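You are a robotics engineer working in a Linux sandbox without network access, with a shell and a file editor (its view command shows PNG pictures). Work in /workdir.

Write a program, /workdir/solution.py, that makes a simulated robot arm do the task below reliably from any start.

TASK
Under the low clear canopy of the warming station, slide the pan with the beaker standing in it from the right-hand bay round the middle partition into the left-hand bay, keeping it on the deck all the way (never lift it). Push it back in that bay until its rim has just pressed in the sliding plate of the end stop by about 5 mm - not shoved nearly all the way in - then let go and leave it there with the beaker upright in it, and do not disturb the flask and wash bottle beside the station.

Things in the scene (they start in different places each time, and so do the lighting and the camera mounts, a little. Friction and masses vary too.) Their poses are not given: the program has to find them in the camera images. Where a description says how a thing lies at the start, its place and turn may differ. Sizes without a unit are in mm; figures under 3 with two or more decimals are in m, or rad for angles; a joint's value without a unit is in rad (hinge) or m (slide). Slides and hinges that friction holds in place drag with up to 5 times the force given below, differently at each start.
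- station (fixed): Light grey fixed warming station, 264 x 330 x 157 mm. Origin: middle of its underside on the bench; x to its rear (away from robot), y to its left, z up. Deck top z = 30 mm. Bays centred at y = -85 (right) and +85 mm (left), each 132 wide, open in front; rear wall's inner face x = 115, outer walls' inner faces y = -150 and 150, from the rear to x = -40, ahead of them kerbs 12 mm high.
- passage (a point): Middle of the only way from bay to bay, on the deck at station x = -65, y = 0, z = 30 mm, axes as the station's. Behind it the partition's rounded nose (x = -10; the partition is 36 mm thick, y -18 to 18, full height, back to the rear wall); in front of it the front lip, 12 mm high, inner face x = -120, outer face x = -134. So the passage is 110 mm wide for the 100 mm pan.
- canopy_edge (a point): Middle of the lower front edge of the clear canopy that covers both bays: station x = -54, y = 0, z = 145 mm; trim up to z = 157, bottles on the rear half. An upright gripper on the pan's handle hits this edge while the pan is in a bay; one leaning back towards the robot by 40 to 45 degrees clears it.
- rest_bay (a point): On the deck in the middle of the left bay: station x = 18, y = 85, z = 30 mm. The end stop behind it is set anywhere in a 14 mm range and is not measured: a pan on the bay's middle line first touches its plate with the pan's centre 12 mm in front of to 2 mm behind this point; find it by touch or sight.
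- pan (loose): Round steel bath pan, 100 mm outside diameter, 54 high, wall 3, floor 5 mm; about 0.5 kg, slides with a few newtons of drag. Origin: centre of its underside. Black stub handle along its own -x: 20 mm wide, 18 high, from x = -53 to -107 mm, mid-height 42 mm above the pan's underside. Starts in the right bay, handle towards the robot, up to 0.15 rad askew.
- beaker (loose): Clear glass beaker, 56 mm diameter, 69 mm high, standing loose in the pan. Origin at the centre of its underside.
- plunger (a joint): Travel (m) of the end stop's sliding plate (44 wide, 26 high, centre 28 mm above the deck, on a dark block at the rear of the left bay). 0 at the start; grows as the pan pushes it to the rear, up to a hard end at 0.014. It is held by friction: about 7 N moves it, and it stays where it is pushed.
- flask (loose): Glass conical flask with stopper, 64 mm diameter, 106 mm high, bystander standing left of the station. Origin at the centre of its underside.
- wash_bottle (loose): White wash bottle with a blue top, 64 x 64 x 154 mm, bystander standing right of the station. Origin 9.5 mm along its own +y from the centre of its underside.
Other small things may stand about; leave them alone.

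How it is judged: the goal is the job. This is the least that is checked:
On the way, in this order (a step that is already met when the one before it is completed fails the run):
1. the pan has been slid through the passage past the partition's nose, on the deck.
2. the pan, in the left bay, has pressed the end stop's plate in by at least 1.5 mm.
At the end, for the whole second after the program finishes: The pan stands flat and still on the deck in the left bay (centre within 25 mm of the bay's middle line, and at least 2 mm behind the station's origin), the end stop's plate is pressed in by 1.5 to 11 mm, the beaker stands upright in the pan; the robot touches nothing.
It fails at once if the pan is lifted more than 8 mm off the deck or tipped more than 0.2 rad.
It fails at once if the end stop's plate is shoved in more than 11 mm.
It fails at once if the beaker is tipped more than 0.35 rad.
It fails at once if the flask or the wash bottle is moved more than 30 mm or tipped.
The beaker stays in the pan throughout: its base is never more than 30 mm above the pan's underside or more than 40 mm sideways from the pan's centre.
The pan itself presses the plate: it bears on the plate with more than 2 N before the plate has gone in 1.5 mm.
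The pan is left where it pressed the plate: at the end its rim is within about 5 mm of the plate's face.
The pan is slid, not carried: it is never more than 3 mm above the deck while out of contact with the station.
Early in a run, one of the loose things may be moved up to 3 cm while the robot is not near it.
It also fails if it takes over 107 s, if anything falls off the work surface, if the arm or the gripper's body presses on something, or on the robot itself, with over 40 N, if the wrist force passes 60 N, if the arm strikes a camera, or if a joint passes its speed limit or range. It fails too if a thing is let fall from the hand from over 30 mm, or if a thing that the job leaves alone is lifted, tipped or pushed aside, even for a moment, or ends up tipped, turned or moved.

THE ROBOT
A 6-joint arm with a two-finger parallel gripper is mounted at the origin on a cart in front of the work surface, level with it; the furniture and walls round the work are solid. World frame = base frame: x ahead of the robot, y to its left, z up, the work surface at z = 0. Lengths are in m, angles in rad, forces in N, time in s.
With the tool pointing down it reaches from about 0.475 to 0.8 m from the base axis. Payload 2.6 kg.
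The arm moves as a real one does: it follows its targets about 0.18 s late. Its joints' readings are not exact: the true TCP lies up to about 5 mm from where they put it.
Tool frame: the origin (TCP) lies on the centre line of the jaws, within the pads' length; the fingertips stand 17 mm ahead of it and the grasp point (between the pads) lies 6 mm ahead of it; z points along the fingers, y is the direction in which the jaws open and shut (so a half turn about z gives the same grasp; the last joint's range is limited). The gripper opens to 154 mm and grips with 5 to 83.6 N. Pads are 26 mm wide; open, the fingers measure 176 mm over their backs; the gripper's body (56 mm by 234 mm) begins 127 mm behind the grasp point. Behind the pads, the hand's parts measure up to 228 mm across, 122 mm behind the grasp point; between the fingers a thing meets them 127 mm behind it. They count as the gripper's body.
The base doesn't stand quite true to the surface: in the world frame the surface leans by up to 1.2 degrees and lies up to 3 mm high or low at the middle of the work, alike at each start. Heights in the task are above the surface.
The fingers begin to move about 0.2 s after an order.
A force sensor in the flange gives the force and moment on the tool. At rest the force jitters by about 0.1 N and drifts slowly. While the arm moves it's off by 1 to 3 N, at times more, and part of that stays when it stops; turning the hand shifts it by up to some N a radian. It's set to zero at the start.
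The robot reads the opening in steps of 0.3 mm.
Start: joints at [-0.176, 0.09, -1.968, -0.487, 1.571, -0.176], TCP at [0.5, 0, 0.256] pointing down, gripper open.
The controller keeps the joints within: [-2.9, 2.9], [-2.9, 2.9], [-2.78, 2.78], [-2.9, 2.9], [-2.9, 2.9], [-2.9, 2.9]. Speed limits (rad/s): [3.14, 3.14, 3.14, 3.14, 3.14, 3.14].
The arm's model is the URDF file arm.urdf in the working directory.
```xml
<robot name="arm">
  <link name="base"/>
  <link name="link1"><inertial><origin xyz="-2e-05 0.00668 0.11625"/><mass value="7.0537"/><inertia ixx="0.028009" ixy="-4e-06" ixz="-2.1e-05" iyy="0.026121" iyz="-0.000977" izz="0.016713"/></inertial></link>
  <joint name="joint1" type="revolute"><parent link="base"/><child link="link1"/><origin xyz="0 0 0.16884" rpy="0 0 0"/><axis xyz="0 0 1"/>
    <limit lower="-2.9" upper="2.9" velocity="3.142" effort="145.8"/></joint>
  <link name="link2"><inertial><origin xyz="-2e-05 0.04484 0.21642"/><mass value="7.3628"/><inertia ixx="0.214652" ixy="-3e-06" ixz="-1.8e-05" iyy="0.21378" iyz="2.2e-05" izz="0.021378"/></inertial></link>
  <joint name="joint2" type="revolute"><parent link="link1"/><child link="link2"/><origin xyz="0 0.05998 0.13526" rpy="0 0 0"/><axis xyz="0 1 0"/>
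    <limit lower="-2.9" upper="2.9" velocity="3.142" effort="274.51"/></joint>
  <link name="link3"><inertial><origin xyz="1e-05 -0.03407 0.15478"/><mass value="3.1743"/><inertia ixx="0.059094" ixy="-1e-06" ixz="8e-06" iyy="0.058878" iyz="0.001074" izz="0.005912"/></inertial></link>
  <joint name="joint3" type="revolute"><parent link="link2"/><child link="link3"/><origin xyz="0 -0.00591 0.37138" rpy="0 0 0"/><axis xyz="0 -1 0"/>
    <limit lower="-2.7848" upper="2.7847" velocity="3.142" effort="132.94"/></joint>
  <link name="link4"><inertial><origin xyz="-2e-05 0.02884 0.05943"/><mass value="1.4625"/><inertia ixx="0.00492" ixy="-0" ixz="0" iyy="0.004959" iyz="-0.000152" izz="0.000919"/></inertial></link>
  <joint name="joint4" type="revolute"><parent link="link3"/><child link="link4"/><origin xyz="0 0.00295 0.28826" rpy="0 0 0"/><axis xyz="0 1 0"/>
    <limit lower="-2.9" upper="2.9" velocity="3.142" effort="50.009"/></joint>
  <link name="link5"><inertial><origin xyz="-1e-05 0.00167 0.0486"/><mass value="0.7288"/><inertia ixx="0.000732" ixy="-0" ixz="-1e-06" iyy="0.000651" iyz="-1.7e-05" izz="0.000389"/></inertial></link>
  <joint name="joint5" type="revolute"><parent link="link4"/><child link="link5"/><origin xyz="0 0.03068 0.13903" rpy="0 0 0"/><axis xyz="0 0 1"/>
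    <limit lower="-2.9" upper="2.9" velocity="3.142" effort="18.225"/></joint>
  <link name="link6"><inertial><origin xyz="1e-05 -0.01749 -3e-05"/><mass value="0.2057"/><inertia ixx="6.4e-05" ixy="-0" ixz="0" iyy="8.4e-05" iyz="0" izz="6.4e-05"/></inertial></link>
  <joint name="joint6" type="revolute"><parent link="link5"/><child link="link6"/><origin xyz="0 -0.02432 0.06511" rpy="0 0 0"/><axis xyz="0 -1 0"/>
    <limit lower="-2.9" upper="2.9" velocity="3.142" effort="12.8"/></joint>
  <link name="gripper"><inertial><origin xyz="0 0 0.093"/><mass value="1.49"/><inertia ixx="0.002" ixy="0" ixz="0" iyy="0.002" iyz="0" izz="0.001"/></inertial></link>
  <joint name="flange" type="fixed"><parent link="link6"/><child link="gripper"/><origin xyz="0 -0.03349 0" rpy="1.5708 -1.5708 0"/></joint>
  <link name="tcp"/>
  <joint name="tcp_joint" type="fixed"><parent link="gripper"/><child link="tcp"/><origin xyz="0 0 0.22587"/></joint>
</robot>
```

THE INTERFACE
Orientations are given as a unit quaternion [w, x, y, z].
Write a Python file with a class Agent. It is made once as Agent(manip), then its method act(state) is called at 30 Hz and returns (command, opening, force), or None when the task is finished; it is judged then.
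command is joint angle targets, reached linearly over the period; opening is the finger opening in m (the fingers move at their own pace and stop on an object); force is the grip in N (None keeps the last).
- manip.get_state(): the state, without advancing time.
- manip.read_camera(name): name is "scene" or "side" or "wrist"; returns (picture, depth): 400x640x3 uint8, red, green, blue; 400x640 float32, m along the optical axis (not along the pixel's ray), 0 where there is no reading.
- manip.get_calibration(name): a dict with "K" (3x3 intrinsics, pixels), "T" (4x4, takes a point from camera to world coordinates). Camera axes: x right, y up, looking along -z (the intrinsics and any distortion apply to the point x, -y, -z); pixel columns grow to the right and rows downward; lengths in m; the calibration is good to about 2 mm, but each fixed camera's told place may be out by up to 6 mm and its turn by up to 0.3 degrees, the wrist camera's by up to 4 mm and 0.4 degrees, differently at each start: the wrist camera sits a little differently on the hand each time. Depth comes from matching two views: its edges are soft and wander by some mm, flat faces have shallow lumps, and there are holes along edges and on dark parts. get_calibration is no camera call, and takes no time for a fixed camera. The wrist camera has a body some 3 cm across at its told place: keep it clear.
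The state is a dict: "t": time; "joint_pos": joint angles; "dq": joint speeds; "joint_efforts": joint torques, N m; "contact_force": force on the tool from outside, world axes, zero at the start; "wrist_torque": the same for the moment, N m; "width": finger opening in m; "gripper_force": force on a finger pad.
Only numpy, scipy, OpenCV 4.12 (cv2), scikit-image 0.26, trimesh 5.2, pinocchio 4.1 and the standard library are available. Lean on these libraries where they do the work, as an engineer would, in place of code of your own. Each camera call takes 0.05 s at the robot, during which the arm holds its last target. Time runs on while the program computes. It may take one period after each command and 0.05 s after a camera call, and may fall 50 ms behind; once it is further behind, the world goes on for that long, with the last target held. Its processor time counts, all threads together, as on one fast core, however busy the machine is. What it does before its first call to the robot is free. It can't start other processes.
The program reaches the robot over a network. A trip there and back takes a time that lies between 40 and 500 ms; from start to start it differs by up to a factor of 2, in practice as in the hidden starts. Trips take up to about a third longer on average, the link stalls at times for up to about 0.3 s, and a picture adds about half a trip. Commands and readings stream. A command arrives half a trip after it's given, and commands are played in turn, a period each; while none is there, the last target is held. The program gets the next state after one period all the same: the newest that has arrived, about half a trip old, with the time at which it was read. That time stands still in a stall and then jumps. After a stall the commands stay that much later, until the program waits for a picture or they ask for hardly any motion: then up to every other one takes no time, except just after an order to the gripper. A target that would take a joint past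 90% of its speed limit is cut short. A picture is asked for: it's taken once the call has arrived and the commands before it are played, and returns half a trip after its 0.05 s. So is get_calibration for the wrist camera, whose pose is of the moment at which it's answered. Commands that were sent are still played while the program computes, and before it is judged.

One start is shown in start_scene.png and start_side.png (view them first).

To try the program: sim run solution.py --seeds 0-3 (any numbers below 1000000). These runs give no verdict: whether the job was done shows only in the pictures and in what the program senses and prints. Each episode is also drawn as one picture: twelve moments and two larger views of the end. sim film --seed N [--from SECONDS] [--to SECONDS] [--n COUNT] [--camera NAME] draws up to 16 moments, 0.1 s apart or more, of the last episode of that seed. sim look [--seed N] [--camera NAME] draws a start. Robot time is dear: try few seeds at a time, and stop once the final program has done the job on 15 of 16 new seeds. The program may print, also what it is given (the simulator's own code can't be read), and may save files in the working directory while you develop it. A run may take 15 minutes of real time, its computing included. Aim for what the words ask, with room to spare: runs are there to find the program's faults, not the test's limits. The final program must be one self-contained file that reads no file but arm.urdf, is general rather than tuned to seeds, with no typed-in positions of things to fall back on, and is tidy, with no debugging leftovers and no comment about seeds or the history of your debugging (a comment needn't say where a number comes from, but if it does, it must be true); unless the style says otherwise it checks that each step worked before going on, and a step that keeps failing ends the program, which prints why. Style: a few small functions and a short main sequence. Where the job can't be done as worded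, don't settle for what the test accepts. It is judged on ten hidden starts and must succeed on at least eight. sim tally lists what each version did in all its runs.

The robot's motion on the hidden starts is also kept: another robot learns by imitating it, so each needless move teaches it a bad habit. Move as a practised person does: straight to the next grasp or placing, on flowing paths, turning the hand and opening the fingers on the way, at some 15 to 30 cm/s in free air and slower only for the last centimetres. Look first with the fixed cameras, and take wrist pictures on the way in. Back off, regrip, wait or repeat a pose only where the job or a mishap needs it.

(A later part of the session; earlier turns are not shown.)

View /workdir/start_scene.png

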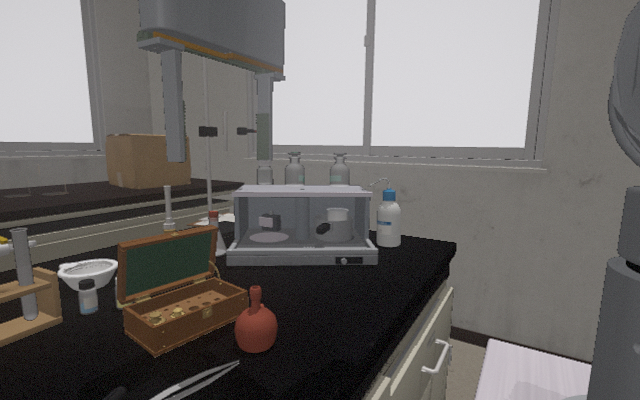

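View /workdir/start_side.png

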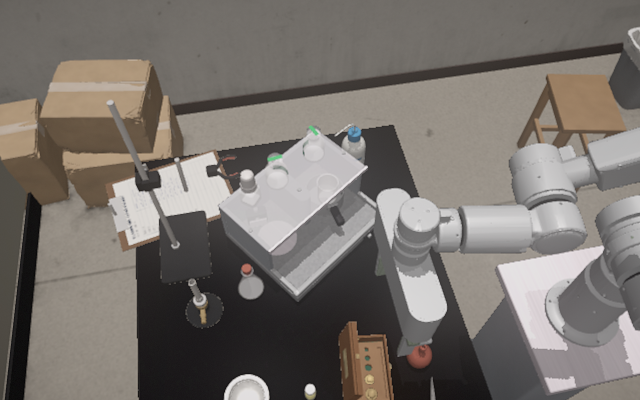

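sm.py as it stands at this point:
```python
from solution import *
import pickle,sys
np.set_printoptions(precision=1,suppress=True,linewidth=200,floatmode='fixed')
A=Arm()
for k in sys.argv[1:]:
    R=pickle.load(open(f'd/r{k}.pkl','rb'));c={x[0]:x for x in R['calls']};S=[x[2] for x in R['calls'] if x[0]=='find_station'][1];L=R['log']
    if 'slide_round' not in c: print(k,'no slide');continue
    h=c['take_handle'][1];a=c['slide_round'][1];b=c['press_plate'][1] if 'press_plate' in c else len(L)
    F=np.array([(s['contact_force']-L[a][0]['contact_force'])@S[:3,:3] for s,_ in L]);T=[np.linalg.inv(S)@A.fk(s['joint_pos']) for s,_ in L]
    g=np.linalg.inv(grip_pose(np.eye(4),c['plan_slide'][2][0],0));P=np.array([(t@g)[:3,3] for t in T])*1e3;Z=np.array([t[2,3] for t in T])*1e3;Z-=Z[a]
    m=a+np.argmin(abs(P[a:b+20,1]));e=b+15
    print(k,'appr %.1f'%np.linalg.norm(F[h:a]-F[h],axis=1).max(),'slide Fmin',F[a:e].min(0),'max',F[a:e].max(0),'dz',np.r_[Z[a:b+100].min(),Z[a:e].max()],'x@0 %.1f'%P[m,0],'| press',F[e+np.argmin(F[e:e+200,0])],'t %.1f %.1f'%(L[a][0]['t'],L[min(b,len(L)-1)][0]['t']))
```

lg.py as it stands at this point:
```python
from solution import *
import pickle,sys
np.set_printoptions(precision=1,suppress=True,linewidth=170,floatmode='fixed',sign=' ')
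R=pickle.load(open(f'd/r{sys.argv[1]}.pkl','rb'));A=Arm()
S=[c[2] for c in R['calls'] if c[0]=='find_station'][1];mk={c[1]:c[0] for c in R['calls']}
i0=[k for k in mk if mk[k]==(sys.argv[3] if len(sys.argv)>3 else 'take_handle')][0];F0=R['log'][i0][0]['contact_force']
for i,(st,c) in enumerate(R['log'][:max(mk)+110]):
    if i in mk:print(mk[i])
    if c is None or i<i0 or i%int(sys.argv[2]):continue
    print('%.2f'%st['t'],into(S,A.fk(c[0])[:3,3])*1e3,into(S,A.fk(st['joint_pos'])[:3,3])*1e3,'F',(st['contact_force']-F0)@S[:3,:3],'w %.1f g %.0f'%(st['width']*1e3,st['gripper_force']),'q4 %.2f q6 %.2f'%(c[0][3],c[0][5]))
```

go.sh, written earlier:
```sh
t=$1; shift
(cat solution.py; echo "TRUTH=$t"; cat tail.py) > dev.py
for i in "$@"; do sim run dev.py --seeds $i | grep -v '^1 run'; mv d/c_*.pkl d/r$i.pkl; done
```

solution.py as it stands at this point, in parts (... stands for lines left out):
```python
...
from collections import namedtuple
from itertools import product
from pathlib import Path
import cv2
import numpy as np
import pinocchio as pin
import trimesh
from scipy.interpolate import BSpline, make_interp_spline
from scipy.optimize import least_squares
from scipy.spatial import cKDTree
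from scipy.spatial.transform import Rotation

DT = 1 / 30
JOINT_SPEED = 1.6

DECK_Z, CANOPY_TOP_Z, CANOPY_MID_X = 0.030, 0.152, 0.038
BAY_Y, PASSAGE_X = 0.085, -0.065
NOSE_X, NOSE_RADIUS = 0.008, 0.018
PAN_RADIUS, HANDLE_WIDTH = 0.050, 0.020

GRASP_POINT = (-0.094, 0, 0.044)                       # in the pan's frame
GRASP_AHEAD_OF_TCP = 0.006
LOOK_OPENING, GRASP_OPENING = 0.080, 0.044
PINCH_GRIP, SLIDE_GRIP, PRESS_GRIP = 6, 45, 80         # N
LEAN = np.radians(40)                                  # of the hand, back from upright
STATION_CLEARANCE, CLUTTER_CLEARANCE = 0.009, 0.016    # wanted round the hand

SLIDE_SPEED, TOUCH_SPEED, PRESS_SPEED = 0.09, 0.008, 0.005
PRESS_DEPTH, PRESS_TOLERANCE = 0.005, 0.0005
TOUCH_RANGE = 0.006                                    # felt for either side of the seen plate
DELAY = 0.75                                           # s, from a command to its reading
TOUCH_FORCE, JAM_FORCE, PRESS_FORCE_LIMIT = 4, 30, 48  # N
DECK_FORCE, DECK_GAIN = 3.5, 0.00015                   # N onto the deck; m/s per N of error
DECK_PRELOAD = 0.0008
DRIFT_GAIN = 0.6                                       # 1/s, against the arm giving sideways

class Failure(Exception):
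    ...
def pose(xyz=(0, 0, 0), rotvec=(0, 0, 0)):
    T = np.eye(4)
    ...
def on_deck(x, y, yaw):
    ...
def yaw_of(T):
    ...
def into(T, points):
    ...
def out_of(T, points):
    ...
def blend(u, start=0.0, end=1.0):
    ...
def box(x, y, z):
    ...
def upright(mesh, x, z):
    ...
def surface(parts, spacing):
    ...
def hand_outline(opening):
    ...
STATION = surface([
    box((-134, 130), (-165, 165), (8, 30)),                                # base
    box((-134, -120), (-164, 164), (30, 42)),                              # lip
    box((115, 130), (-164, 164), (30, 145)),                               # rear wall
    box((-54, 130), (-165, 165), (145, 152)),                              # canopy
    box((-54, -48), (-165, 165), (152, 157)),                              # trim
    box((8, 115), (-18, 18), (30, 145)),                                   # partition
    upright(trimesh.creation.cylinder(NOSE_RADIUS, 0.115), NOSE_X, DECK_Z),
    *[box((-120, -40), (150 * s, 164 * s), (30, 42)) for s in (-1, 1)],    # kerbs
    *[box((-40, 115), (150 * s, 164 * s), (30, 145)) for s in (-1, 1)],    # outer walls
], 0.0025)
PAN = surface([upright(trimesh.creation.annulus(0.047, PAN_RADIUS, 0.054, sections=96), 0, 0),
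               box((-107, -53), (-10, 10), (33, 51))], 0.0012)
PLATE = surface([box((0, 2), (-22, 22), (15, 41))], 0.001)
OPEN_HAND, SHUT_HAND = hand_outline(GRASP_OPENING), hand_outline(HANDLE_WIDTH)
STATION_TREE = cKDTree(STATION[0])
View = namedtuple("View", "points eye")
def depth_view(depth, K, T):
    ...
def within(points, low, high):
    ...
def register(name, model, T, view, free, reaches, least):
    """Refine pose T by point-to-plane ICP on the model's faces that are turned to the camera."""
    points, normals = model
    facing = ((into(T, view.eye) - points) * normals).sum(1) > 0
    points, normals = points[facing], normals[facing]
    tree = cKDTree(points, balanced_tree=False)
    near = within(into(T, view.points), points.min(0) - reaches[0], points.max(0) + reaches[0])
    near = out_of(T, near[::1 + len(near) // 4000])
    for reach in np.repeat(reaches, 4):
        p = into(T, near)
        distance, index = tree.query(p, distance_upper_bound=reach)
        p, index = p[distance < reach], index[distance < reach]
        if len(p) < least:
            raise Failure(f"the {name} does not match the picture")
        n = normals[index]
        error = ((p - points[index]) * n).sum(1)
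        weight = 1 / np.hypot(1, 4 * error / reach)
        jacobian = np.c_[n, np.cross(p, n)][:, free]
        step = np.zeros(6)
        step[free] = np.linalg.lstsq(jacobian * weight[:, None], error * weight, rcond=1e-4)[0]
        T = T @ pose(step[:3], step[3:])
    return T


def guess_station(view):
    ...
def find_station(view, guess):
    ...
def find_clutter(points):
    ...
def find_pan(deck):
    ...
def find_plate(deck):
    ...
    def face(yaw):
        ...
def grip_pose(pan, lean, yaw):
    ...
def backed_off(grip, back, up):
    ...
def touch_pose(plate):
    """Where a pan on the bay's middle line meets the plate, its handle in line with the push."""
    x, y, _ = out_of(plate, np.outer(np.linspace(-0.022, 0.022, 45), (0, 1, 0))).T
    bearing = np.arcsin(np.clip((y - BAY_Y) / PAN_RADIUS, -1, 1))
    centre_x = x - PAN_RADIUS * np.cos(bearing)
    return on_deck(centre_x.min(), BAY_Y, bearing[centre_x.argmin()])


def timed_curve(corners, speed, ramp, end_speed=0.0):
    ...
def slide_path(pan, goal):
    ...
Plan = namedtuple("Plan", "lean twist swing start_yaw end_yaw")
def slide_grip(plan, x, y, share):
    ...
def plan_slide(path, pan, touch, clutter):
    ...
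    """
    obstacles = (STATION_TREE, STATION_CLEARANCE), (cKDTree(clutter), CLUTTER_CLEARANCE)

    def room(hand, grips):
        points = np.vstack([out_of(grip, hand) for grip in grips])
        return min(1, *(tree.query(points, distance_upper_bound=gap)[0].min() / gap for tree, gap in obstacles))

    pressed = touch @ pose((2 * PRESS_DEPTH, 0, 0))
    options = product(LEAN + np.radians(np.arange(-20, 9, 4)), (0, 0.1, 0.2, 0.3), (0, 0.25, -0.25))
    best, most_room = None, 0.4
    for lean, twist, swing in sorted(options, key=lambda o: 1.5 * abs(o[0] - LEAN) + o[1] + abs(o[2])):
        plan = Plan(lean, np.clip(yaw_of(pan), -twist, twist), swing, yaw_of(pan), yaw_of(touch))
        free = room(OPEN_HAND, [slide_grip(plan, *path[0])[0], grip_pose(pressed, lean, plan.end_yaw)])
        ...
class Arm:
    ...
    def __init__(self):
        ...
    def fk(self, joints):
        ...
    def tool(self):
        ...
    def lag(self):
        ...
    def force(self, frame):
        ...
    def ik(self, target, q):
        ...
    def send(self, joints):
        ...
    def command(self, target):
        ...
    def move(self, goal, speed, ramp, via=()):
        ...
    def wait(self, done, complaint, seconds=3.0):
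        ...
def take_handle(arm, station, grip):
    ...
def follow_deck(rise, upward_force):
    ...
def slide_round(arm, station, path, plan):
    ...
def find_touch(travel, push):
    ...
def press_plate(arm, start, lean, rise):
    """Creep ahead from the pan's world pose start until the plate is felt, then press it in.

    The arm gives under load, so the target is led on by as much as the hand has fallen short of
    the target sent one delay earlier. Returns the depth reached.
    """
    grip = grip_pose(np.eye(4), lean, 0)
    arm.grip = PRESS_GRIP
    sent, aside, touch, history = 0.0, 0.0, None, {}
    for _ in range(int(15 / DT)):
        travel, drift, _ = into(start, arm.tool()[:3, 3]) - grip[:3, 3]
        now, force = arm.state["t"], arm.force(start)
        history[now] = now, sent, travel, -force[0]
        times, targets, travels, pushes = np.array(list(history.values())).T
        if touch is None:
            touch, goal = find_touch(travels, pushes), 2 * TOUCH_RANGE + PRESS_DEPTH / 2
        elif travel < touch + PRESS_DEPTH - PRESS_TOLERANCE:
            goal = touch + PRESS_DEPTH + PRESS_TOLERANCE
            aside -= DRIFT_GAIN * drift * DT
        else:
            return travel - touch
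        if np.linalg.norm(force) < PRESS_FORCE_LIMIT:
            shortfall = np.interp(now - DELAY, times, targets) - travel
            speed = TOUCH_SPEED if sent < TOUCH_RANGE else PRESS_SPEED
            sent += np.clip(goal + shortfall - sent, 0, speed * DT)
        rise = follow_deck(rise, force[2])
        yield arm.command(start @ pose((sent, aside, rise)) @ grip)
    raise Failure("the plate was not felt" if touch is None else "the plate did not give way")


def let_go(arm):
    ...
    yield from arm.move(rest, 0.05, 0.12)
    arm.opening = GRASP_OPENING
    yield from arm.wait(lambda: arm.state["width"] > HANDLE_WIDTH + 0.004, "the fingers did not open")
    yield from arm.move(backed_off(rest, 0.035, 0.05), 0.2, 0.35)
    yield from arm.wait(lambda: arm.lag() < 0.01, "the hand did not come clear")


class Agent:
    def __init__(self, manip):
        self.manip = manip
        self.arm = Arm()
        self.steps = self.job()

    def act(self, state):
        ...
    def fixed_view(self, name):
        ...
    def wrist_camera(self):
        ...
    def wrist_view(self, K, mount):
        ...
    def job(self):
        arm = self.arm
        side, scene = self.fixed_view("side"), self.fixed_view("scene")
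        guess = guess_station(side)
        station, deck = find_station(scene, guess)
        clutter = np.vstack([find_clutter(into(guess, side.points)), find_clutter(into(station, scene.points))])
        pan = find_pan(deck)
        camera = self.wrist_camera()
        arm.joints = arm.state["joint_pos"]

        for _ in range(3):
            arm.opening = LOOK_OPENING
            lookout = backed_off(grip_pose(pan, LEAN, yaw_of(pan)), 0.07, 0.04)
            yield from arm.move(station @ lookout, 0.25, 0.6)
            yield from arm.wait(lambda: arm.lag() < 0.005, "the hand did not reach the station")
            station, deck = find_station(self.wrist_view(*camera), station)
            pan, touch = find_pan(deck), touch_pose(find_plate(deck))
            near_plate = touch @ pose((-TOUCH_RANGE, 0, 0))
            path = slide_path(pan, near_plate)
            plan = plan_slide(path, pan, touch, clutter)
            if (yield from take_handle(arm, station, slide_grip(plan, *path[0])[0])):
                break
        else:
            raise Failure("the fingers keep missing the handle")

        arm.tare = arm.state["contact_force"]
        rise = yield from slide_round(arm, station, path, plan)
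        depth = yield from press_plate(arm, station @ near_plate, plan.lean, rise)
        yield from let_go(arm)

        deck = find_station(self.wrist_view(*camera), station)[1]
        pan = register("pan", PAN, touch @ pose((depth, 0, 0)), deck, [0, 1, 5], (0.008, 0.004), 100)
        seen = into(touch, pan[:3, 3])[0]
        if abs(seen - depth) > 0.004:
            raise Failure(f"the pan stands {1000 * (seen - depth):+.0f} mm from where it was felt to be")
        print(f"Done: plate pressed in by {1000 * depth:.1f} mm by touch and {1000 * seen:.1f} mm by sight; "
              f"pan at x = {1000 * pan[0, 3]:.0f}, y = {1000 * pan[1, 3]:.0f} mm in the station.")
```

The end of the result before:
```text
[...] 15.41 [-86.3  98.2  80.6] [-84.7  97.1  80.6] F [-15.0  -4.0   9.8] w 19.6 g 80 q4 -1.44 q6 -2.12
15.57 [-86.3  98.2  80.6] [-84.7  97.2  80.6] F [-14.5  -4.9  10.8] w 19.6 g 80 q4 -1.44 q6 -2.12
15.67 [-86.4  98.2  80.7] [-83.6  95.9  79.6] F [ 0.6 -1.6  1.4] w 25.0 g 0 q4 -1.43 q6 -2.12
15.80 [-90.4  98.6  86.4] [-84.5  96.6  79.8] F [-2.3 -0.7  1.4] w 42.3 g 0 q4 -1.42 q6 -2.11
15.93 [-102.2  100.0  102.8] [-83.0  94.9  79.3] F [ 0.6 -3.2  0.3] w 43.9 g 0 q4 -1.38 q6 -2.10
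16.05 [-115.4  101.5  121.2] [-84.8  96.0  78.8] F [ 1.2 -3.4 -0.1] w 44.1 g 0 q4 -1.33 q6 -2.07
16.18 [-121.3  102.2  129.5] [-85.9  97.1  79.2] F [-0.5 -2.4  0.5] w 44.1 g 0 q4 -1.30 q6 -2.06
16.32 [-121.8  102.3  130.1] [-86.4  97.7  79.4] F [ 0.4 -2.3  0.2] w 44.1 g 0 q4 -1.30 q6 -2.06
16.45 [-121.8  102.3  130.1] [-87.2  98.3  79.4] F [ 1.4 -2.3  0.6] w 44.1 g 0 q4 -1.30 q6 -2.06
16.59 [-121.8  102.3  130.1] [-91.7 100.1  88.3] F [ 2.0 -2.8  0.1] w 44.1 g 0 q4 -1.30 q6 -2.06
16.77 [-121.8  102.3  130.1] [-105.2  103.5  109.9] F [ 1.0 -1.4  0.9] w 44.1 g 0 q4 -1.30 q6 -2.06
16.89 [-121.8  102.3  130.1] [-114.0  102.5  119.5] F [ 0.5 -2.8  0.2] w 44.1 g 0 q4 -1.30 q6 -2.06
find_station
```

```bash
cd /workdir; python3 - <<'E'
s=open('solution.py').read()
s=s.replace('PRESS_DEPTH, PRESS_TOLERANCE = 0.005, 0.0005\n','PRESS_DEPTH = 0.005\nRUN_ON = 0.0011                                        # of the hand, once the push is called off\n')
s=s.replace('PRESS_DEPTH - PRESS_TOLERANCE','PRESS_DEPTH - RUN_ON').replace('PRESS_DEPTH + PRESS_TOLERANCE','PRESS_DEPTH').replace('return travel - touch\n','return\n').replace(' Returns the depth reached.','').replace('depth = yield from press_plate','yield from press_plate')
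s=s.replace('''pan, touch = find_pan(deck), touch_pose(find_plate(deck))
''','''pan, plate = find_pan(deck), find_plate(deck)
            touch = touch_pose(plate)
''')
s=s[:s.index('\n        deck = find_station(self.wrist_view(*camera), station)[1]')]+'''        check_result(find_station(self.wrist_view(*camera), station)[1], plate, touch)
'''
s=s.replace('class Agent:','''def check_result(deck, plate, touch):
    """Work out the plate's travel from where the pan now stands, and report it."""
    pan = register("pan", PAN, touch @ pose((PRESS_DEPTH, 0, 0)), deck, [0, 1, 5], (0.008, 0.004), 100)
    ahead, across, _ = into(plate, pan[:3, 3])
    past_edge = np.clip(abs(across) - PLATE_WIDTH / 2, 0, PAN_RADIUS)
    depth = ahead + np.sqrt(PAN_RADIUS ** 2 - past_edge ** 2)
    result = (f"the plate is in by {1000 * depth:.1f} mm, with the pan at "
              f"x = {1000 * pan[0, 3]:.1f}, y = {1000 * pan[1, 3]:.1f} mm in the station")
    if abs(depth - PRESS_DEPTH) > 0.0035:
        raise Failure(result)
    print(f"Done: {result}.")


class Agent:''')
s=s.replace('PAN_RADIUS, HANDLE_WIDTH = 0.050, 0.020','PAN_RADIUS, HANDLE_WIDTH, PLATE_WIDTH = 0.050, 0.020, 0.044').replace('np.linspace(-0.022, 0.022, 45), (0, 1, 0)','np.linspace(-0.5, 0.5, 45), (0, PLATE_WIDTH, 0)')
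s=s.replace('''turned to the camera."""''','''turned to the camera.

    free lists the degrees of freedom to fit (x, y, z, then the turns), reaches the shrinking
    distances within which points are paired, and least the number of pairs needed.
    """''')
open('solution.py','w').write(s)
E
sed -n '1,50p;195,500p' solution.py; sim run solution.py --seeds 100-103
```

```text
"""Slide the pan round the warming station's partition and press in the end stop's plate.

The fixed cameras find the station and the pan; one wrist picture on the way in refines them and
finds the plate. The pan is led by its handle, and the last millimetres are done by touch.
Poses are 4x4 matrices; those of the pan, the plate and the grip are in the station's frame.
"""
from collections import namedtuple
from itertools import product
from pathlib import Path

import cv2
import numpy as np
import pinocchio as pin
import trimesh
from scipy.interpolate import BSpline, make_interp_spline
from scipy.optimize import least_squares
from scipy.spatial import cKDTree
from scipy.spatial.transform import Rotation

DT = 1 / 30
JOINT_SPEED = 1.6

DECK_Z, CANOPY_TOP_Z, CANOPY_MID_X = 0.030, 0.152, 0.038
BAY_Y, PASSAGE_X = 0.085, -0.065
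NOSE_X, NOSE_RADIUS = 0.008, 0.018
PAN_RADIUS, HANDLE_WIDTH, PLATE_WIDTH = 0.050, 0.020, 0.044

GRASP_POINT = (-0.094, 0, 0.044)                       # in the pan's frame
GRASP_AHEAD_OF_TCP = 0.006
LOOK_OPENING, GRASP_OPENING = 0.080, 0.044
PINCH_GRIP, SLIDE_GRIP, PRESS_GRIP = 6, 45, 80         # N
LEAN = np.radians(40)                                  # of the hand, back from upright
STATION_CLEARANCE, CLUTTER_CLEARANCE = 0.009, 0.016    # wanted round the hand

SLIDE_SPEED, TOUCH_SPEED, PRESS_SPEED = 0.09, 0.008, 0.005
PRESS_DEPTH = 0.005
RUN_ON = 0.0011                                        # of the hand, once the push is called off
TOUCH_RANGE = 0.006                                    # felt for either side of the seen plate
DELAY = 0.75                                           # s, from a command to its reading
TOUCH_FORCE, JAM_FORCE, PRESS_FORCE_LIMIT = 4, 30, 48  # N
DECK_FORCE, DECK_GAIN = 3.5, 0.00015                   # N onto the deck; m/s per N of error
DECK_PRELOAD = 0.0008
DRIFT_GAIN = 0.6                                       # 1/s, against the arm giving sideways


class Failure(Exception):
    """A step did not work."""


# ---------------------------------------------------------------- geometry
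    return bench @ pose((*centre, 0), (0, 0, yaw)) @ pose((-CANOPY_MID_X, 0, 0))


def find_station(view, guess):
    """The station's pose, and a view in its frame of what stands on the deck."""
    station = register("station", STATION, guess, view, list(range(6)), (0.025, 0.01, 0.005), 800)
    points = within(into(station, view.points), (-0.125, -0.146, 0.038), (0.11, 0.146, 0.086))
    loose = STATION_TREE.query(points, distance_upper_bound=0.005)[0] > 0.005
    return station, View(points[loose], into(station, view.eye))


def find_clutter(points):
    """Thin a cloud in the station's frame to the solid things that stand round its front."""
    points = within(points, (-0.45, -0.4, 0.045), (0.05, 0.4, 0.22))
    points = points[(points[:, 0] < -0.145) | (abs(points[:, 1]) > 0.178)]
    _, first, count = np.unique(np.floor(points / 0.006) @ (1e6, 1e3, 1), return_index=True, return_counts=True)
    return points[first[count >= 3]]


def find_pan(deck):
    """Vote for the centre of the pan's wall, then for the handle's direction, then refine."""
    wall = within(deck.points, (-0.12, -0.15, 0), (0.11, 0, 0.06))[:, :2]
    centres = np.mgrid[-0.07:0.066:0.003, -0.103:-0.04:0.003].reshape(2, -1).T
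    radii = np.linalg.norm(wall[::1 + len(wall) // 300] - centres[:, None], axis=2)
    centre = centres[(abs(radii - PAN_RADIUS) < 0.003).sum(1).argmax()]
    dx, dy = (centre - deck.points[deck.points[:, 2] > 0.06, :2]).T
    angles = np.arctan2(dy, dx)[(abs(np.hypot(dx, dy) - 0.088) < 0.022) & (dx > 0.02)]
    if len(angles) < 10:
        raise Failure("the pan's handle is not in sight")
    guess = on_deck(*centre, np.median(angles))
    return register("pan", PAN, guess, deck, [0, 1, 5], (0.008, 0.004), 150)


def find_plate(deck):
    """The pose of the plate's face: the foremost upright plane in the rear of the left bay."""
    points = within(deck.points, (0.03, 0.05, 0.048), (0.1, 0.135, 0.068))
    if len(points) < 50:
        raise Failure("the end stop is not in sight")

    def face(yaw):
        depth = points[:, :2] @ (np.cos(yaw), np.sin(yaw))
        return points[depth < np.percentile(depth, 3) + 0.003]

    yaw = max(np.arange(-0.8, 0.81, 0.04), key=lambda a: len(face(a)))
    plate = on_deck(*face(yaw)[:, :2].mean(0), yaw)
    plate = register("plate", PLATE, plate, View(points, deck.eye), [0, 5], (0.003,), 40)
    across = within(into(plate, points), (-0.002, -0.035, 0), (0.002, 0.035, 1))[:, 1]
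    return plate @ pose((0, np.percentile(across, (3, 97)).mean(), 0))


# ---------------------------------------------------------------- planning

def grip_pose(pan, lean, yaw):
    """The tool's pose on the pan's handle, leaning back by lean and heading along yaw."""
    return (pose(out_of(pan, np.array(GRASP_POINT)), (0, 0, yaw))
            @ pose(rotvec=(0, np.pi - lean, 0)) @ pose((0, 0, -GRASP_AHEAD_OF_TCP)))


def backed_off(grip, back, up):
    ahead = grip[:2, 2] / np.linalg.norm(grip[:2, 2])
    return pose((*-back * ahead, up)) @ grip


def touch_pose(plate):
    """Where a pan on the bay's middle line meets the plate, its handle in line with the push."""
    x, y, _ = out_of(plate, np.outer(np.linspace(-0.5, 0.5, 45), (0, PLATE_WIDTH, 0))).T
    bearing = np.arcsin(np.clip((y - BAY_Y) / PAN_RADIUS, -1, 1))
    centre_x = x - PAN_RADIUS * np.cos(bearing)
    return on_deck(centre_x.min(), BAY_Y, bearing[centre_x.argmin()])


def timed_curve(corners, speed, ramp, end_speed=0.0):
    """A point and the share of the way done for each period along a rounded polygon."""
    degree = min(2, len(corners) - 1)
    knots = np.r_[[0] * degree, np.linspace(0, 1, len(corners) - degree + 1), [1] * degree]
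    curve, u = BSpline(knots, np.array(corners), degree), np.linspace(0, 1, 400)
    way = np.r_[0, np.cumsum(np.linalg.norm(np.diff(curve(u), axis=0), axis=1))]
    t = np.arange(DT, max(way[-1] / speed, ramp) + ramp, DT)
    pace = blend(t, 0, ramp) * (speed - (speed - end_speed) * blend(t, t[-1] - ramp, t[-1]))
    share = np.cumsum(pace) / pace.sum()
    return zip(curve(np.interp(share * way[-1], way, u)), share)


def slide_path(pan, goal):
    """Rows of x, y and share of the way done: the pan's centre from its bay round to goal."""
    (x0, y0), (x1, y1) = pan[:2, 3], goal[:2, 3]
    corners = [(x0, y0), ((x0 + PASSAGE_X) / 2, -BAY_Y), (PASSAGE_X, -0.8 * BAY_Y), (PASSAGE_X, 0),
               (PASSAGE_X, 0.8 * BAY_Y), ((x1 + PASSAGE_X) / 2, y1), (x1, y1)]
    return np.array([(*xy, share) for xy, share in timed_curve(corners, SLIDE_SPEED, 0.6, TOUCH_SPEED)])


Plan = namedtuple("Plan", "lean twist swing start_yaw end_yaw")


def slide_grip(plan, x, y, share):
    """The tool's pose at a point of the path, and how far the handle is then out of line with it."""
    heading = plan.start_yaw - plan.twist
    heading += (plan.end_yaw - heading) * blend(share, 0.1, 0.95) + plan.swing * np.sin(np.pi * share) ** 2
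    twist = plan.twist * (1 - blend(share, 0, 0.15))
    return grip_pose(on_deck(x, y, heading + twist), plan.lean, heading), twist


def plan_slide(path, pan, touch, clutter):
    """The plainest way of holding the pan that keeps the hand clear of the station and the clutter.

    The hand may lean more or less, take the handle out of line by a twist that the first
    centimetres take out, and swing the handle aside on the way.
    """
    obstacles = (STATION_TREE, STATION_CLEARANCE), (cKDTree(clutter), CLUTTER_CLEARANCE)

    def room(hand, grips):
        points = np.vstack([out_of(grip, hand) for grip in grips])
        return min(1, *(tree.query(points, distance_upper_bound=gap)[0].min() / gap for tree, gap in obstacles))

    pressed = touch @ pose((2 * PRESS_DEPTH, 0, 0))
    options = product(LEAN + np.radians(np.arange(-20, 9, 4)), (0, 0.1, 0.2, 0.3), (0, 0.25, -0.25))
    best, most_room = None, 0.4
    for lean, twist, swing in sorted(options, key=lambda o: 1.5 * abs(o[0] - LEAN) + o[1] + abs(o[2])):
        plan = Plan(lean, np.clip(yaw_of(pan), -twist, twist), swing, yaw_of(pan), yaw_of(touch))
        free = room(OPEN_HAND, [slide_grip(plan, *path[0])[0], grip_pose(pressed, lean, plan.end_yaw)])
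        if free > most_room:
            free = min(free, room(SHUT_HAND, [slide_grip(plan, *row)[0] for row in path[12:-8:4]]))
        if free > most_room:
            best, most_room = plan, free
        if most_room == 1:
            break
    if best is None:
        raise Failure("the hand has no room to lead the pan")
    return best


# ---------------------------------------------------------------- the robot

class Arm:
    """Kinematics and tool motions. Motions are generators that yield one command a period."""

    def __init__(self):
        urdf = Path("arm.urdf") if Path("arm.urdf").exists() else Path(__file__).with_name("arm.urdf")
        self.model = pin.buildModelFromUrdf(str(urdf))
        self.data = self.model.createData()
        self.frame = self.model.getFrameId("tcp")
        self.state = self.joints = self.tare = None
        self.opening, self.grip = LOOK_OPENING, PINCH_GRIP

    def fk(self, joints):
        pin.framesForwardKinematics(self.model, self.data, joints)
        return self.data.oMf[self.frame].homogeneous

    def tool(self):
        return self.fk(self.state["joint_pos"])

    def lag(self):
        return np.linalg.norm((self.fk(self.joints) - self.tool())[:3, 3])

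    def force(self, frame):
        return (self.state["contact_force"] - self.tare) @ frame[:3, :3]

    def ik(self, target, q):
        for _ in range(3):
            error = pin.log6(np.linalg.inv(self.fk(q)) @ target).vector
            J = pin.computeFrameJacobian(self.model, self.data, q, self.frame)
            q = q + np.linalg.solve(J.T @ J + 1e-6 * np.eye(6), J.T @ error)
        if (abs(q) > self.model.upperPositionLimit - 0.03).any():
            raise Failure("the path leaves the arm's range")
        return q

    def send(self, joints):
        self.joints = joints
        return joints, self.opening, self.grip

    def command(self, target):
        return self.send(self.ik(target, self.joints))

    def move(self, goal, speed, ramp, via=()):
        """Move and turn the tool to goal, more slowly than asked if a joint would run too fast."""
        start, track = self.fk(self.joints), [self.joints]
        turn = pin.log3(start[:3, :3].T @ goal[:3, :3])
        for point, share in timed_curve([start[:3, 3], *via, goal[:3, 3]], speed, ramp):
            target = start @ pose(rotvec=share * turn)
            target[:3, 3] = point
            track.append(self.ik(target, track[-1]))
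        stretch = max(1, abs(np.diff(track, axis=0)).max() / (JOINT_SPEED * DT))
        curve = make_interp_spline(np.linspace(0, 1, len(track)), track, k=1)
        for joints in curve(np.linspace(0, 1, int(stretch * len(track))))[1:]:
            yield self.send(joints)

    def wait(self, done, complaint, seconds=3.0):
        for _ in range(int(seconds / DT)):
            if done():
                return
            yield self.send(self.joints)
        raise Failure(complaint)


def take_handle(arm, station, grip):
    """Come in along the handle and pinch it lightly, so that it can still swivel. True if held."""
    arm.opening = GRASP_OPENING
    yield from arm.move(station @ grip, 0.15, 0.45, [(station @ backed_off(grip, 0.04, 0.02))[:3, 3]])
    arm.opening = 0
    yield from arm.wait(lambda: arm.state["gripper_force"] > PINCH_GRIP / 2 and arm.lag() < 0.005
                        or arm.state["width"] < HANDLE_WIDTH / 2, "the hand was stopped short of the handle")
    return arm.state["width"] > HANDLE_WIDTH - 0.003


def follow_deck(rise, upward_force):
    """The next height correction, which keeps the pan lightly pressed onto the deck."""
    return np.clip(rise + DECK_GAIN * (upward_force - DECK_FORCE) * DT, -0.002, 0.004)


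def slide_round(arm, station, path, plan):
    """Lead the pan by its handle along the path. Returns the height correction."""
    rise = 0.0
    for x, y, share in path:
        grip, twist = slide_grip(plan, x, y, share)
        arm.grip = SLIDE_GRIP if abs(twist) < 0.08 else PINCH_GRIP
        force = arm.force(station)
        if np.linalg.norm(force) > JAM_FORCE:
            raise Failure("the pan jammed on its way round the partition")
        rise = follow_deck(rise, force[2])
        preload = DECK_PRELOAD * blend(share, 0.12, 0.3)
        yield arm.command(station @ pose((0, 0, rise - preload)) @ grip)
    if abs(arm.state["width"] - HANDLE_WIDTH) > 0.004:
        raise Failure("the handle slipped in the fingers")
    return rise - DECK_PRELOAD


def find_touch(travel, push):
    """The travel at which the push rose above the pan's drag, or None if it has not."""
    creeping = push[travel > -0.006]
    if len(creeping) < 10:
        return None
    threshold = np.median(creeping[:-3]) + TOUCH_FORCE
    return travel[push < threshold][-1] if push[-3:].min() > threshold else None


def press_plate(arm, start, lean, rise):
    """Creep ahead from the pan's world pose start until the plate is felt, then press it in.

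    The arm gives under load, so the target is led on by as much as the hand has fallen short of
    the target sent one delay earlier.
    """
    grip = grip_pose(np.eye(4), lean, 0)
    arm.grip = PRESS_GRIP
    sent, aside, touch, history = 0.0, 0.0, None, {}
    for _ in range(int(15 / DT)):
        travel, drift, _ = into(start, arm.tool()[:3, 3]) - grip[:3, 3]
        now, force = arm.state["t"], arm.force(start)
        history[now] = now, sent, travel, -force[0]
        times, targets, travels, pushes = np.array(list(history.values())).T
        if touch is None:
            touch, goal = find_touch(travels, pushes), 2 * TOUCH_RANGE + PRESS_DEPTH / 2
        elif travel < touch + PRESS_DEPTH - RUN_ON:
            goal = touch + PRESS_DEPTH
            aside -= DRIFT_GAIN * drift * DT
        else:
            return
        if np.linalg.norm(force) < PRESS_FORCE_LIMIT:
            shortfall = np.interp(now - DELAY, times, targets) - travel
            speed = TOUCH_SPEED if sent < TOUCH_RANGE else PRESS_SPEED
            sent += np.clip(goal + shortfall - sent, 0, speed * DT)
        rise = follow_deck(rise, force[2])
        yield arm.command(start @ pose((sent, aside, rise)) @ grip)
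    raise Failure("the plate was not felt" if touch is None else "the plate did not give way")


def let_go(arm):
    """Take the load off the arm, open the fingers and draw back."""
    rest = arm.tool()
    yield from arm.move(rest, 0.05, 0.12)
    arm.opening = GRASP_OPENING
    yield from arm.wait(lambda: arm.state["width"] > HANDLE_WIDTH + 0.004, "the fingers did not open")
    yield from arm.move(backed_off(rest, 0.035, 0.05), 0.2, 0.35)
    yield from arm.wait(lambda: arm.lag() < 0.01, "the hand did not come clear")


def check_result(deck, plate, touch):
    """Work out the plate's travel from where the pan now stands, and report it."""
    pan = register("pan", PAN, touch @ pose((PRESS_DEPTH, 0, 0)), deck, [0, 1, 5], (0.008, 0.004), 100)
    ahead, across, _ = into(plate, pan[:3, 3])
    past_edge = np.clip(abs(across) - PLATE_WIDTH / 2, 0, PAN_RADIUS)
    depth = ahead + np.sqrt(PAN_RADIUS ** 2 - past_edge ** 2)
    result = (f"the plate is in by {1000 * depth:.1f} mm, with the pan at "
              f"x = {1000 * pan[0, 3]:.1f}, y = {1000 * pan[1, 3]:.1f} mm in the station")
    if abs(depth - PRESS_DEPTH) > 0.0035:
        raise Failure(result)
    print(f"Done: {result}.")


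class Agent:
    def __init__(self, manip):
        self.manip = manip
        self.arm = Arm()
        self.steps = self.job()

    def act(self, state):
        self.arm.state = state
        try:
            return next(self.steps, None)
        except Failure as why:
            print(f"Stopped: {why}.")
            return None

    def fixed_view(self, name):
        calibration = self.manip.get_calibration(name)
        return depth_view(self.manip.read_camera(name)[1], calibration["K"], calibration["T"])

seed 100: ran (19.94 s, 0.28 s of it while the program computed)
  peaks (forces smoothed over 0.04 s; joint_speed as a share of its limit): {'wrist_N': 19.88, 'joint_speed': 0.42}
  printed:
    Done: the plate is in by 7.1 mm, with the pan at x = 19.5, y = 86.3 mm in the station.
seed 101: ran (21.73 s, 0.24 s of it while the program computed)
  peaks (forces smoothed over 0.04 s; joint_speed as a share of its limit): {'wrist_N': 23.52, 'joint_speed': 0.49}
  printed:
    Done: the plate is in by 6.7 mm, with the pan at x = 12.0, y = 92.6 mm in the station.
seed 102: ran (19.07 s, 0.33 s of it while the program computed)
  peaks (forces smoothed over 0.04 s; joint_speed as a share of its limit): {'wrist_N': 22.11, 'joint_speed': 0.46}
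  printed:
    Done: the plate is in by 6.9 mm, with the pan at x = 15.7, y = 86.1 mm in the station.
seed 103: ran (18.47 s, 0.28 s of it while the program computed)
  peaks (forces smoothed over 0.04 s; joint_speed as a share of its limit): {'wrist_N': 17.98, 'joint_speed': 0.49}
  printed:
    Done: the plate is in by 5.5 mm, with the pan at x = 17.0, y = 87.0 mm in the station.
seed 100 drawn, picture: /workdir/pics/film_27_100.png
seed 101 drawn, picture: /workdir/pics/film_27_101.png
seed 102 drawn, picture: /workdir/pics/film_27_102.png
seed 103 drawn, picture: /workdir/pics/film_27_103.png
4 run
```

```bash
cd /workdir; python3 - <<'E'
s=open('solution.py').read()
def rep(a,b,new):
    global s
    i=s.index(a);j=s.index(b,i);s=s[:i]+new+s[j:]
rep('def find_touch','def press_plate','''def find_touch(travel, push):
    """The travel since which the push has stayed above the pan's drag, or None if it has not."""
    creeping = travel > -0.006
    travel, push = travel[creeping], push[creeping]
    drag = np.cumsum(push) / np.arange(1, len(push) + 1)
    least_since = np.minimum.accumulate(push[::-1])[::-1]
    onsets = np.flatnonzero(least_since[9:-2] > drag[6:-5] + TOUCH_FORCE)
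    return travel[onsets[0] + 8] if len(onsets) else None


''')
rep('        if touch is None:\n            touch, goal','        elif','''        touch = find_touch(travels, pushes)
        if touch is None:
            goal = 2 * TOUCH_RANGE + PRESS_DEPTH / 2
''')
s=s.replace('sent, aside, touch, history = 0.0, 0.0, None, {}','sent, aside, history = 0.0, 0.0, {}').replace('= 4, 30, 48 ','= 5, 30, 48 ').replace('/ 2 and arm.lag() < 0.005','/ 2 and arm.lag() < 0.009').replace('Take the load off the arm, open','Call off the push, open')
open('solution.py','w').write(s)
E
bash go.sh 1 100 102 101; python3 sm.py 100 102 101
```

```text
seed 100: ran (28.97 s, 0.44 s of it while the program computed)
  peaks (forces smoothed over 0.04 s; joint_speed as a share of its limit): {'wrist_N': 19.88, 'joint_speed': 0.42}
  printed:
    Done: the plate is in by 7.1 mm, with the pan at x = 19.5, y = 86.3 mm in the station.
    pan (18.9 -89.7 -0.615) (19.4 -91.3 -0.598) grip [[ 0.7   0.    0.   -0.6  -0.11]] plate (73.6 98.3 -0.539) touch (12.6 85.0 -0.111)
    END pan (19.8 86.5 -0.124) dx 7.2 station shift [ 0.1  0.3 -0. ]
    Stopped: the end stop is not in sight.
seed 100 drawn, picture: /workdir/pics/film_28_100.png
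seed 102: ran (27.46 s, 0.45 s of it while the program computed)
  peaks (forces smoothed over 0.04 s; joint_speed as a share of its limit): {'wrist_N': 22.11, 'joint_speed': 0.46}
  printed:
    Done: the plate is in by 6.9 mm, with the pan at x = 15.7, y = 86.1 mm in the station.
    pan (24.9 -88.8 -0.589) (24.7 -90.3 -0.595) grip [[ 0.7  -0.1   0.   -0.6  -0.11]] plate (69.7 98.5 -0.527) touch (9.0 85.0 -0.111)
    END pan (16.2 86.3 -0.133) dx 7.2 station shift [ 0.   0.2 -0.2]
    Stopped: the end stop is not in sight.
seed 102 drawn, picture: /workdir/pics/film_29_102.png
seed 101: ran (31.12 s, 0.33 s of it while the program computed)
  peaks (forces smoothed over 0.04 s; joint_speed as a share of its limit): {'wrist_N': 23.52, 'joint_speed': 0.49}
  printed:
    Done: the plate is in by 6.6 mm, with the pan at x = 11.9, y = 92.5 mm in the station.
    pan (24.1 -90.4 -0.502) (24.2 -90.8 -0.500) grip [[ 0.7   0.    0.   -0.5  -0.12]] plate (64.1 97.9 -0.519) touch (3.5 85.0 -0.124)
    END pan (12.0 92.4 -0.131) dx 8.5 station shift [-0.1  0.3 -0.1]
    Stopped: the end stop is not in sight.
seed 101 drawn, picture: /workdir/pics/film_30_101.png
Traceback (most recent call last):
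  File "/workdir/sm.py", line 6, in <module>
    R=pickle.load(open(f'd/r{k}.pkl','rb'));c={x[0]:x for x in R['calls']};S=[x[2] for x in R['calls'] if x[0]=='find_station'][1];L=R['log']
ModuleNotFoundError: No module named 'program'
```

```bash
cd /workdir; sed -i 's/, \.5, y)/, .72, y)/g; s/, \.5, -\.4)/, .72, -.4)/' tail.py; bash go.sh 1 100 101; python3 sm.py 100 101; python3 lg.py 100 5 press_plate | head -40 | cut -c1-95
```

```text
seed 100: ran (28.88 s, 0.43 s of it while the program computed)
  peaks (forces smoothed over 0.04 s; joint_speed as a share of its limit): {'wrist_N': 18.26, 'joint_speed': 0.42}
  printed:
    Done: the plate is in by 7.2 mm, with the pan at x = 19.7, y = 86.1 mm in the station.
    pan (18.9 -89.7 -0.615) (19.4 -91.3 -0.576) grip [[ 0.7   0.    0.   -0.58 -0.11]] plate (73.6 98.2 -0.534) touch (12.7 85.0 -0.115)
    END pan (19.8 86.0 -0.135) dx 7.1 station shift [ 0.   0.2 -0.1]
    PLATE after (78.3 95.4 -0.529) moved [ 5.5 -0.1  0. ]
seed 100 drawn, picture: /workdir/pics/film_31_100.png
seed 101: ran (30.57 s, 0.53 s of it while the program computed)
  peaks (forces smoothed over 0.04 s; joint_speed as a share of its limit): {'wrist_N': 23.58, 'joint_speed': 0.5}
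  printed:
    Done: the plate is in by 7.2 mm, with the pan at x = 11.3, y = 90.0 mm in the station.
    pan (24.1 -90.4 -0.502) (24.5 -90.8 -0.492) grip [[ 0.7   0.    0.   -0.49 -0.12]] plate (63.9 97.8 -0.528) touch (3.2 85.0 -0.125)
    END pan (11.4 89.9 -0.136) dx 8.2 station shift [0.  0.2 0. ]
    PLATE after (70.1 95.1 -0.538) moved [6.7 0.7 0. ]
seed 101 drawn, picture: /workdir/pics/film_32_101.png
100 appr 2.5 slide Fmin [-6.0 -3.8  0.0] max [ 4.8  3.8 13.3] dz [-1.0  0.1] x@0 -61.0 | press [-19.9  -0.9   6.7] t 7.5 11.0
101 appr 2.5 slide Fmin [-1.2 -4.1 -0.1] max [5.2 1.3 8.0] dz [-0.4  1.0] x@0 -64.3 | press [-17.5  -0.4  13.9] t 8.0 11.8
find_pan
take_handle
slide_round
press_plate
11.25 [-89.9  96.8  80.1] [-138.6   90.5   79.2] F [-2.9  2.4  0.1] w 19.9 g 45 q4 -1.63 q6 -2.
11.33 [-88.6  96.7  80.2] [-132.1   92.4   79.3] F [-4.4  3.7  0.3] w 19.9 g 45 q4 -1.63 q6 -2.
11.50 [-87.3  96.5  80.4] [-118.0   94.3   79.3] F [-3.5  4.0  0.9] w 19.9 g 45 q4 -1.63 q6 -2.
11.74 [-86.0  96.4  80.5] [-101.2   95.4   79.4] F [-2.6  3.7 -1.7] w 19.9 g 45 q4 -1.63 q6 -2.
11.92 [-84.6  96.2  80.6] [-95.3  95.7  79.4] F [-2.2  3.3 -2.9] w 19.6 g 80 q4 -1.63 q6 -2.20
12.00 [-83.7  96.1  80.6] [-93.3  96.1  79.4] F [-2.7  2.4 -4.2] w 19.6 g 80 q4 -1.63 q6 -2.20
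12.10 [-82.9  96.0  80.6] [-91.7  96.4  79.4] F [-1.6  2.6 -5.0] w 19.6 g 80 q4 -1.63 q6 -2.20
12.42 [-82.0  95.9  80.6] [-88.2  96.4  79.5] F [-1.9  3.5 -6.5] w 19.6 g 80 q4 -1.63 q6 -2.20
12.59 [-81.2  95.8  80.6] [-86.7  96.2  79.5] F [-1.9  3.3 -8.1] w 19.6 g 80 q4 -1.63 q6 -2.20
12.76 [-80.4  95.7  80.5] [-85.3  96.0  79.6] F [-1.3  3.5 -9.3] w 19.6 g 80 q4 -1.63 q6 -2.20
12.93 [-79.6  95.6  80.4] [-84.2  95.9  79.7] F [-1.6  3.1 -9.7] w 19.6 g 80 q4 -1.63 q6 -2.20
13.07 [-78.7  95.5  80.2] [-83.4  95.9  79.9] F [-1.2  2.8 -9.8] w 19.6 g 80 q4 -1.63 q6 -2.20
13.25 [-77.9  95.4  80.1] [-82.6  95.8  79.9] F [ -1.1   2.7 -10.3] w 19.6 g 80 q4 -1.63 q6 -2.
13.42 [-77.1  95.4  80.0] [-82.3  96.0  79.8] F [-5.4  1.5 -8.9] w 19.6 g 80 q4 -1.63 q6 -2.21
13.57 [-76.3  95.2  79.9] [-82.2  96.3  79.6] F [-9.4  1.0 -7.5] w 19.6 g 80 q4 -1.63 q6 -2.21
13.75 [-75.4  95.1  79.9] [-82.1  96.7  79.5] F [-13.3   0.2  -5.7] w 19.6 g 80 q4 -1.63 q6 -2.
13.88 [-74.6  94.9  79.9] [-81.9  97.0  79.4] F [-16.0   0.0  -3.7] w 19.6 g 80 q4 -1.63 q6 -2.
13.97 [-73.8  94.7  80.0] [-81.8  97.3  79.5] F [-16.2   0.6  -3.4] w 19.6 g 80 q4 -1.63 q6 -2.
14.20 [-73.2  94.5  80.0] [-81.0  97.8  79.4] F [-17.2   0.7  -2.5] w 19.6 g 80 q4 -1.63 q6 -2.
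14.41 [-73.0  94.2  80.1] [-80.2  98.0  79.4] F [-17.4   0.6  -2.2] w 19.6 g 80 q4 -1.63 q6 -2.
14.57 [-72.9  94.0  80.2] [-79.5  98.1  79.4] F [-17.3   1.3  -2.2] w 19.6 g 80 q4 -1.64 q6 -2.
14.68 [-72.4  93.7  80.3] [-79.1  98.1  79.4] F [-17.3   1.4  -2.0] w 19.6 g 80 q4 -1.64 q6 -2.
14.91 [-72.4  93.6  80.3] [-78.1  98.0  79.4] F [-18.2   1.4  -1.9] w 19.6 g 80 q4 -1.64 q6 -2.
15.06 [-77.8  97.8  79.5] [-77.5  97.8  79.5] F [-18.2   1.9  -2.3] w 19.6 g 80 q4 -1.63 q6 -2.
15.07 [-78.1  98.0  79.4] [-77.4  97.8  79.5] F [-17.9   1.9  -2.3] w 19.6 g 80 q4 -1.63 q6 -2.
15.24 [-78.1  98.0  79.4] [-77.1  97.6  79.5] F [-17.3   2.5  -3.0] w 19.6 g 80 q4 -1.63 q6 -2.
15.48 [-78.1  98.0  79.4] [-76.9  97.5  79.5] F [-17.6   2.7  -2.4] w 19.6 g 80 q4 -1.63 q6 -2.
15.73 [-78.1  98.0  79.4] [-76.6  97.2  79.4] F [-16.7   2.7  -1.5] w 19.6 g 80 q4 -1.63 q6 -2.
15.93 [-78.1  98.0  79.4] [-76.6  97.2  79.5] F [-16.8   2.0  -1.1] w 19.6 g 80 q4 -1.63 q6 -2.
16.08 [-79.3  98.1  81.1] [-73.6  94.6  79.7] F [ 2.5  2.9 -9.2] w 38.5 g 0 q4 -1.63 q6 -2.21
16.26 [-90.5  99.3  96.7] [-73.6  94.6  79.7] F [ 1.3  2.3 -8.0] w 43.9 g 0 q4 -1.60 q6 -2.19
16.43 [-107.2  101.1  120.0] [-75.5  96.3  79.7] F [ 0.9  3.4 -7.5] w 44.1 g 0 q4 -1.55 q6 -2.1
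16.56 [-113.6  101.7  128.8] [-76.9  97.5  79.5] F [-0.0  4.1 -8.1] w 44.1 g 0 q4 -1.52 q6 -2.1
16.73 [-113.7  101.7  128.9] [-77.5  98.1  79.6] F [ 0.1  3.8 -8.5] w 44.1 g 0 q4 -1.52 q6 -2.1
16.82 [-113.7  101.7  128.9] [-78.2  98.6  79.6] F [ 0.5  4.0 -8.2] w 44.1 g 0 q4 -1.52 q6 -2.1
17.07 [-113.7  101.7  128.9] [-94.6 100.8 100.5] F [-0.3  2.5 -8.2] w 44.1 g 0 q4 -1.52 q6 -2.1
```

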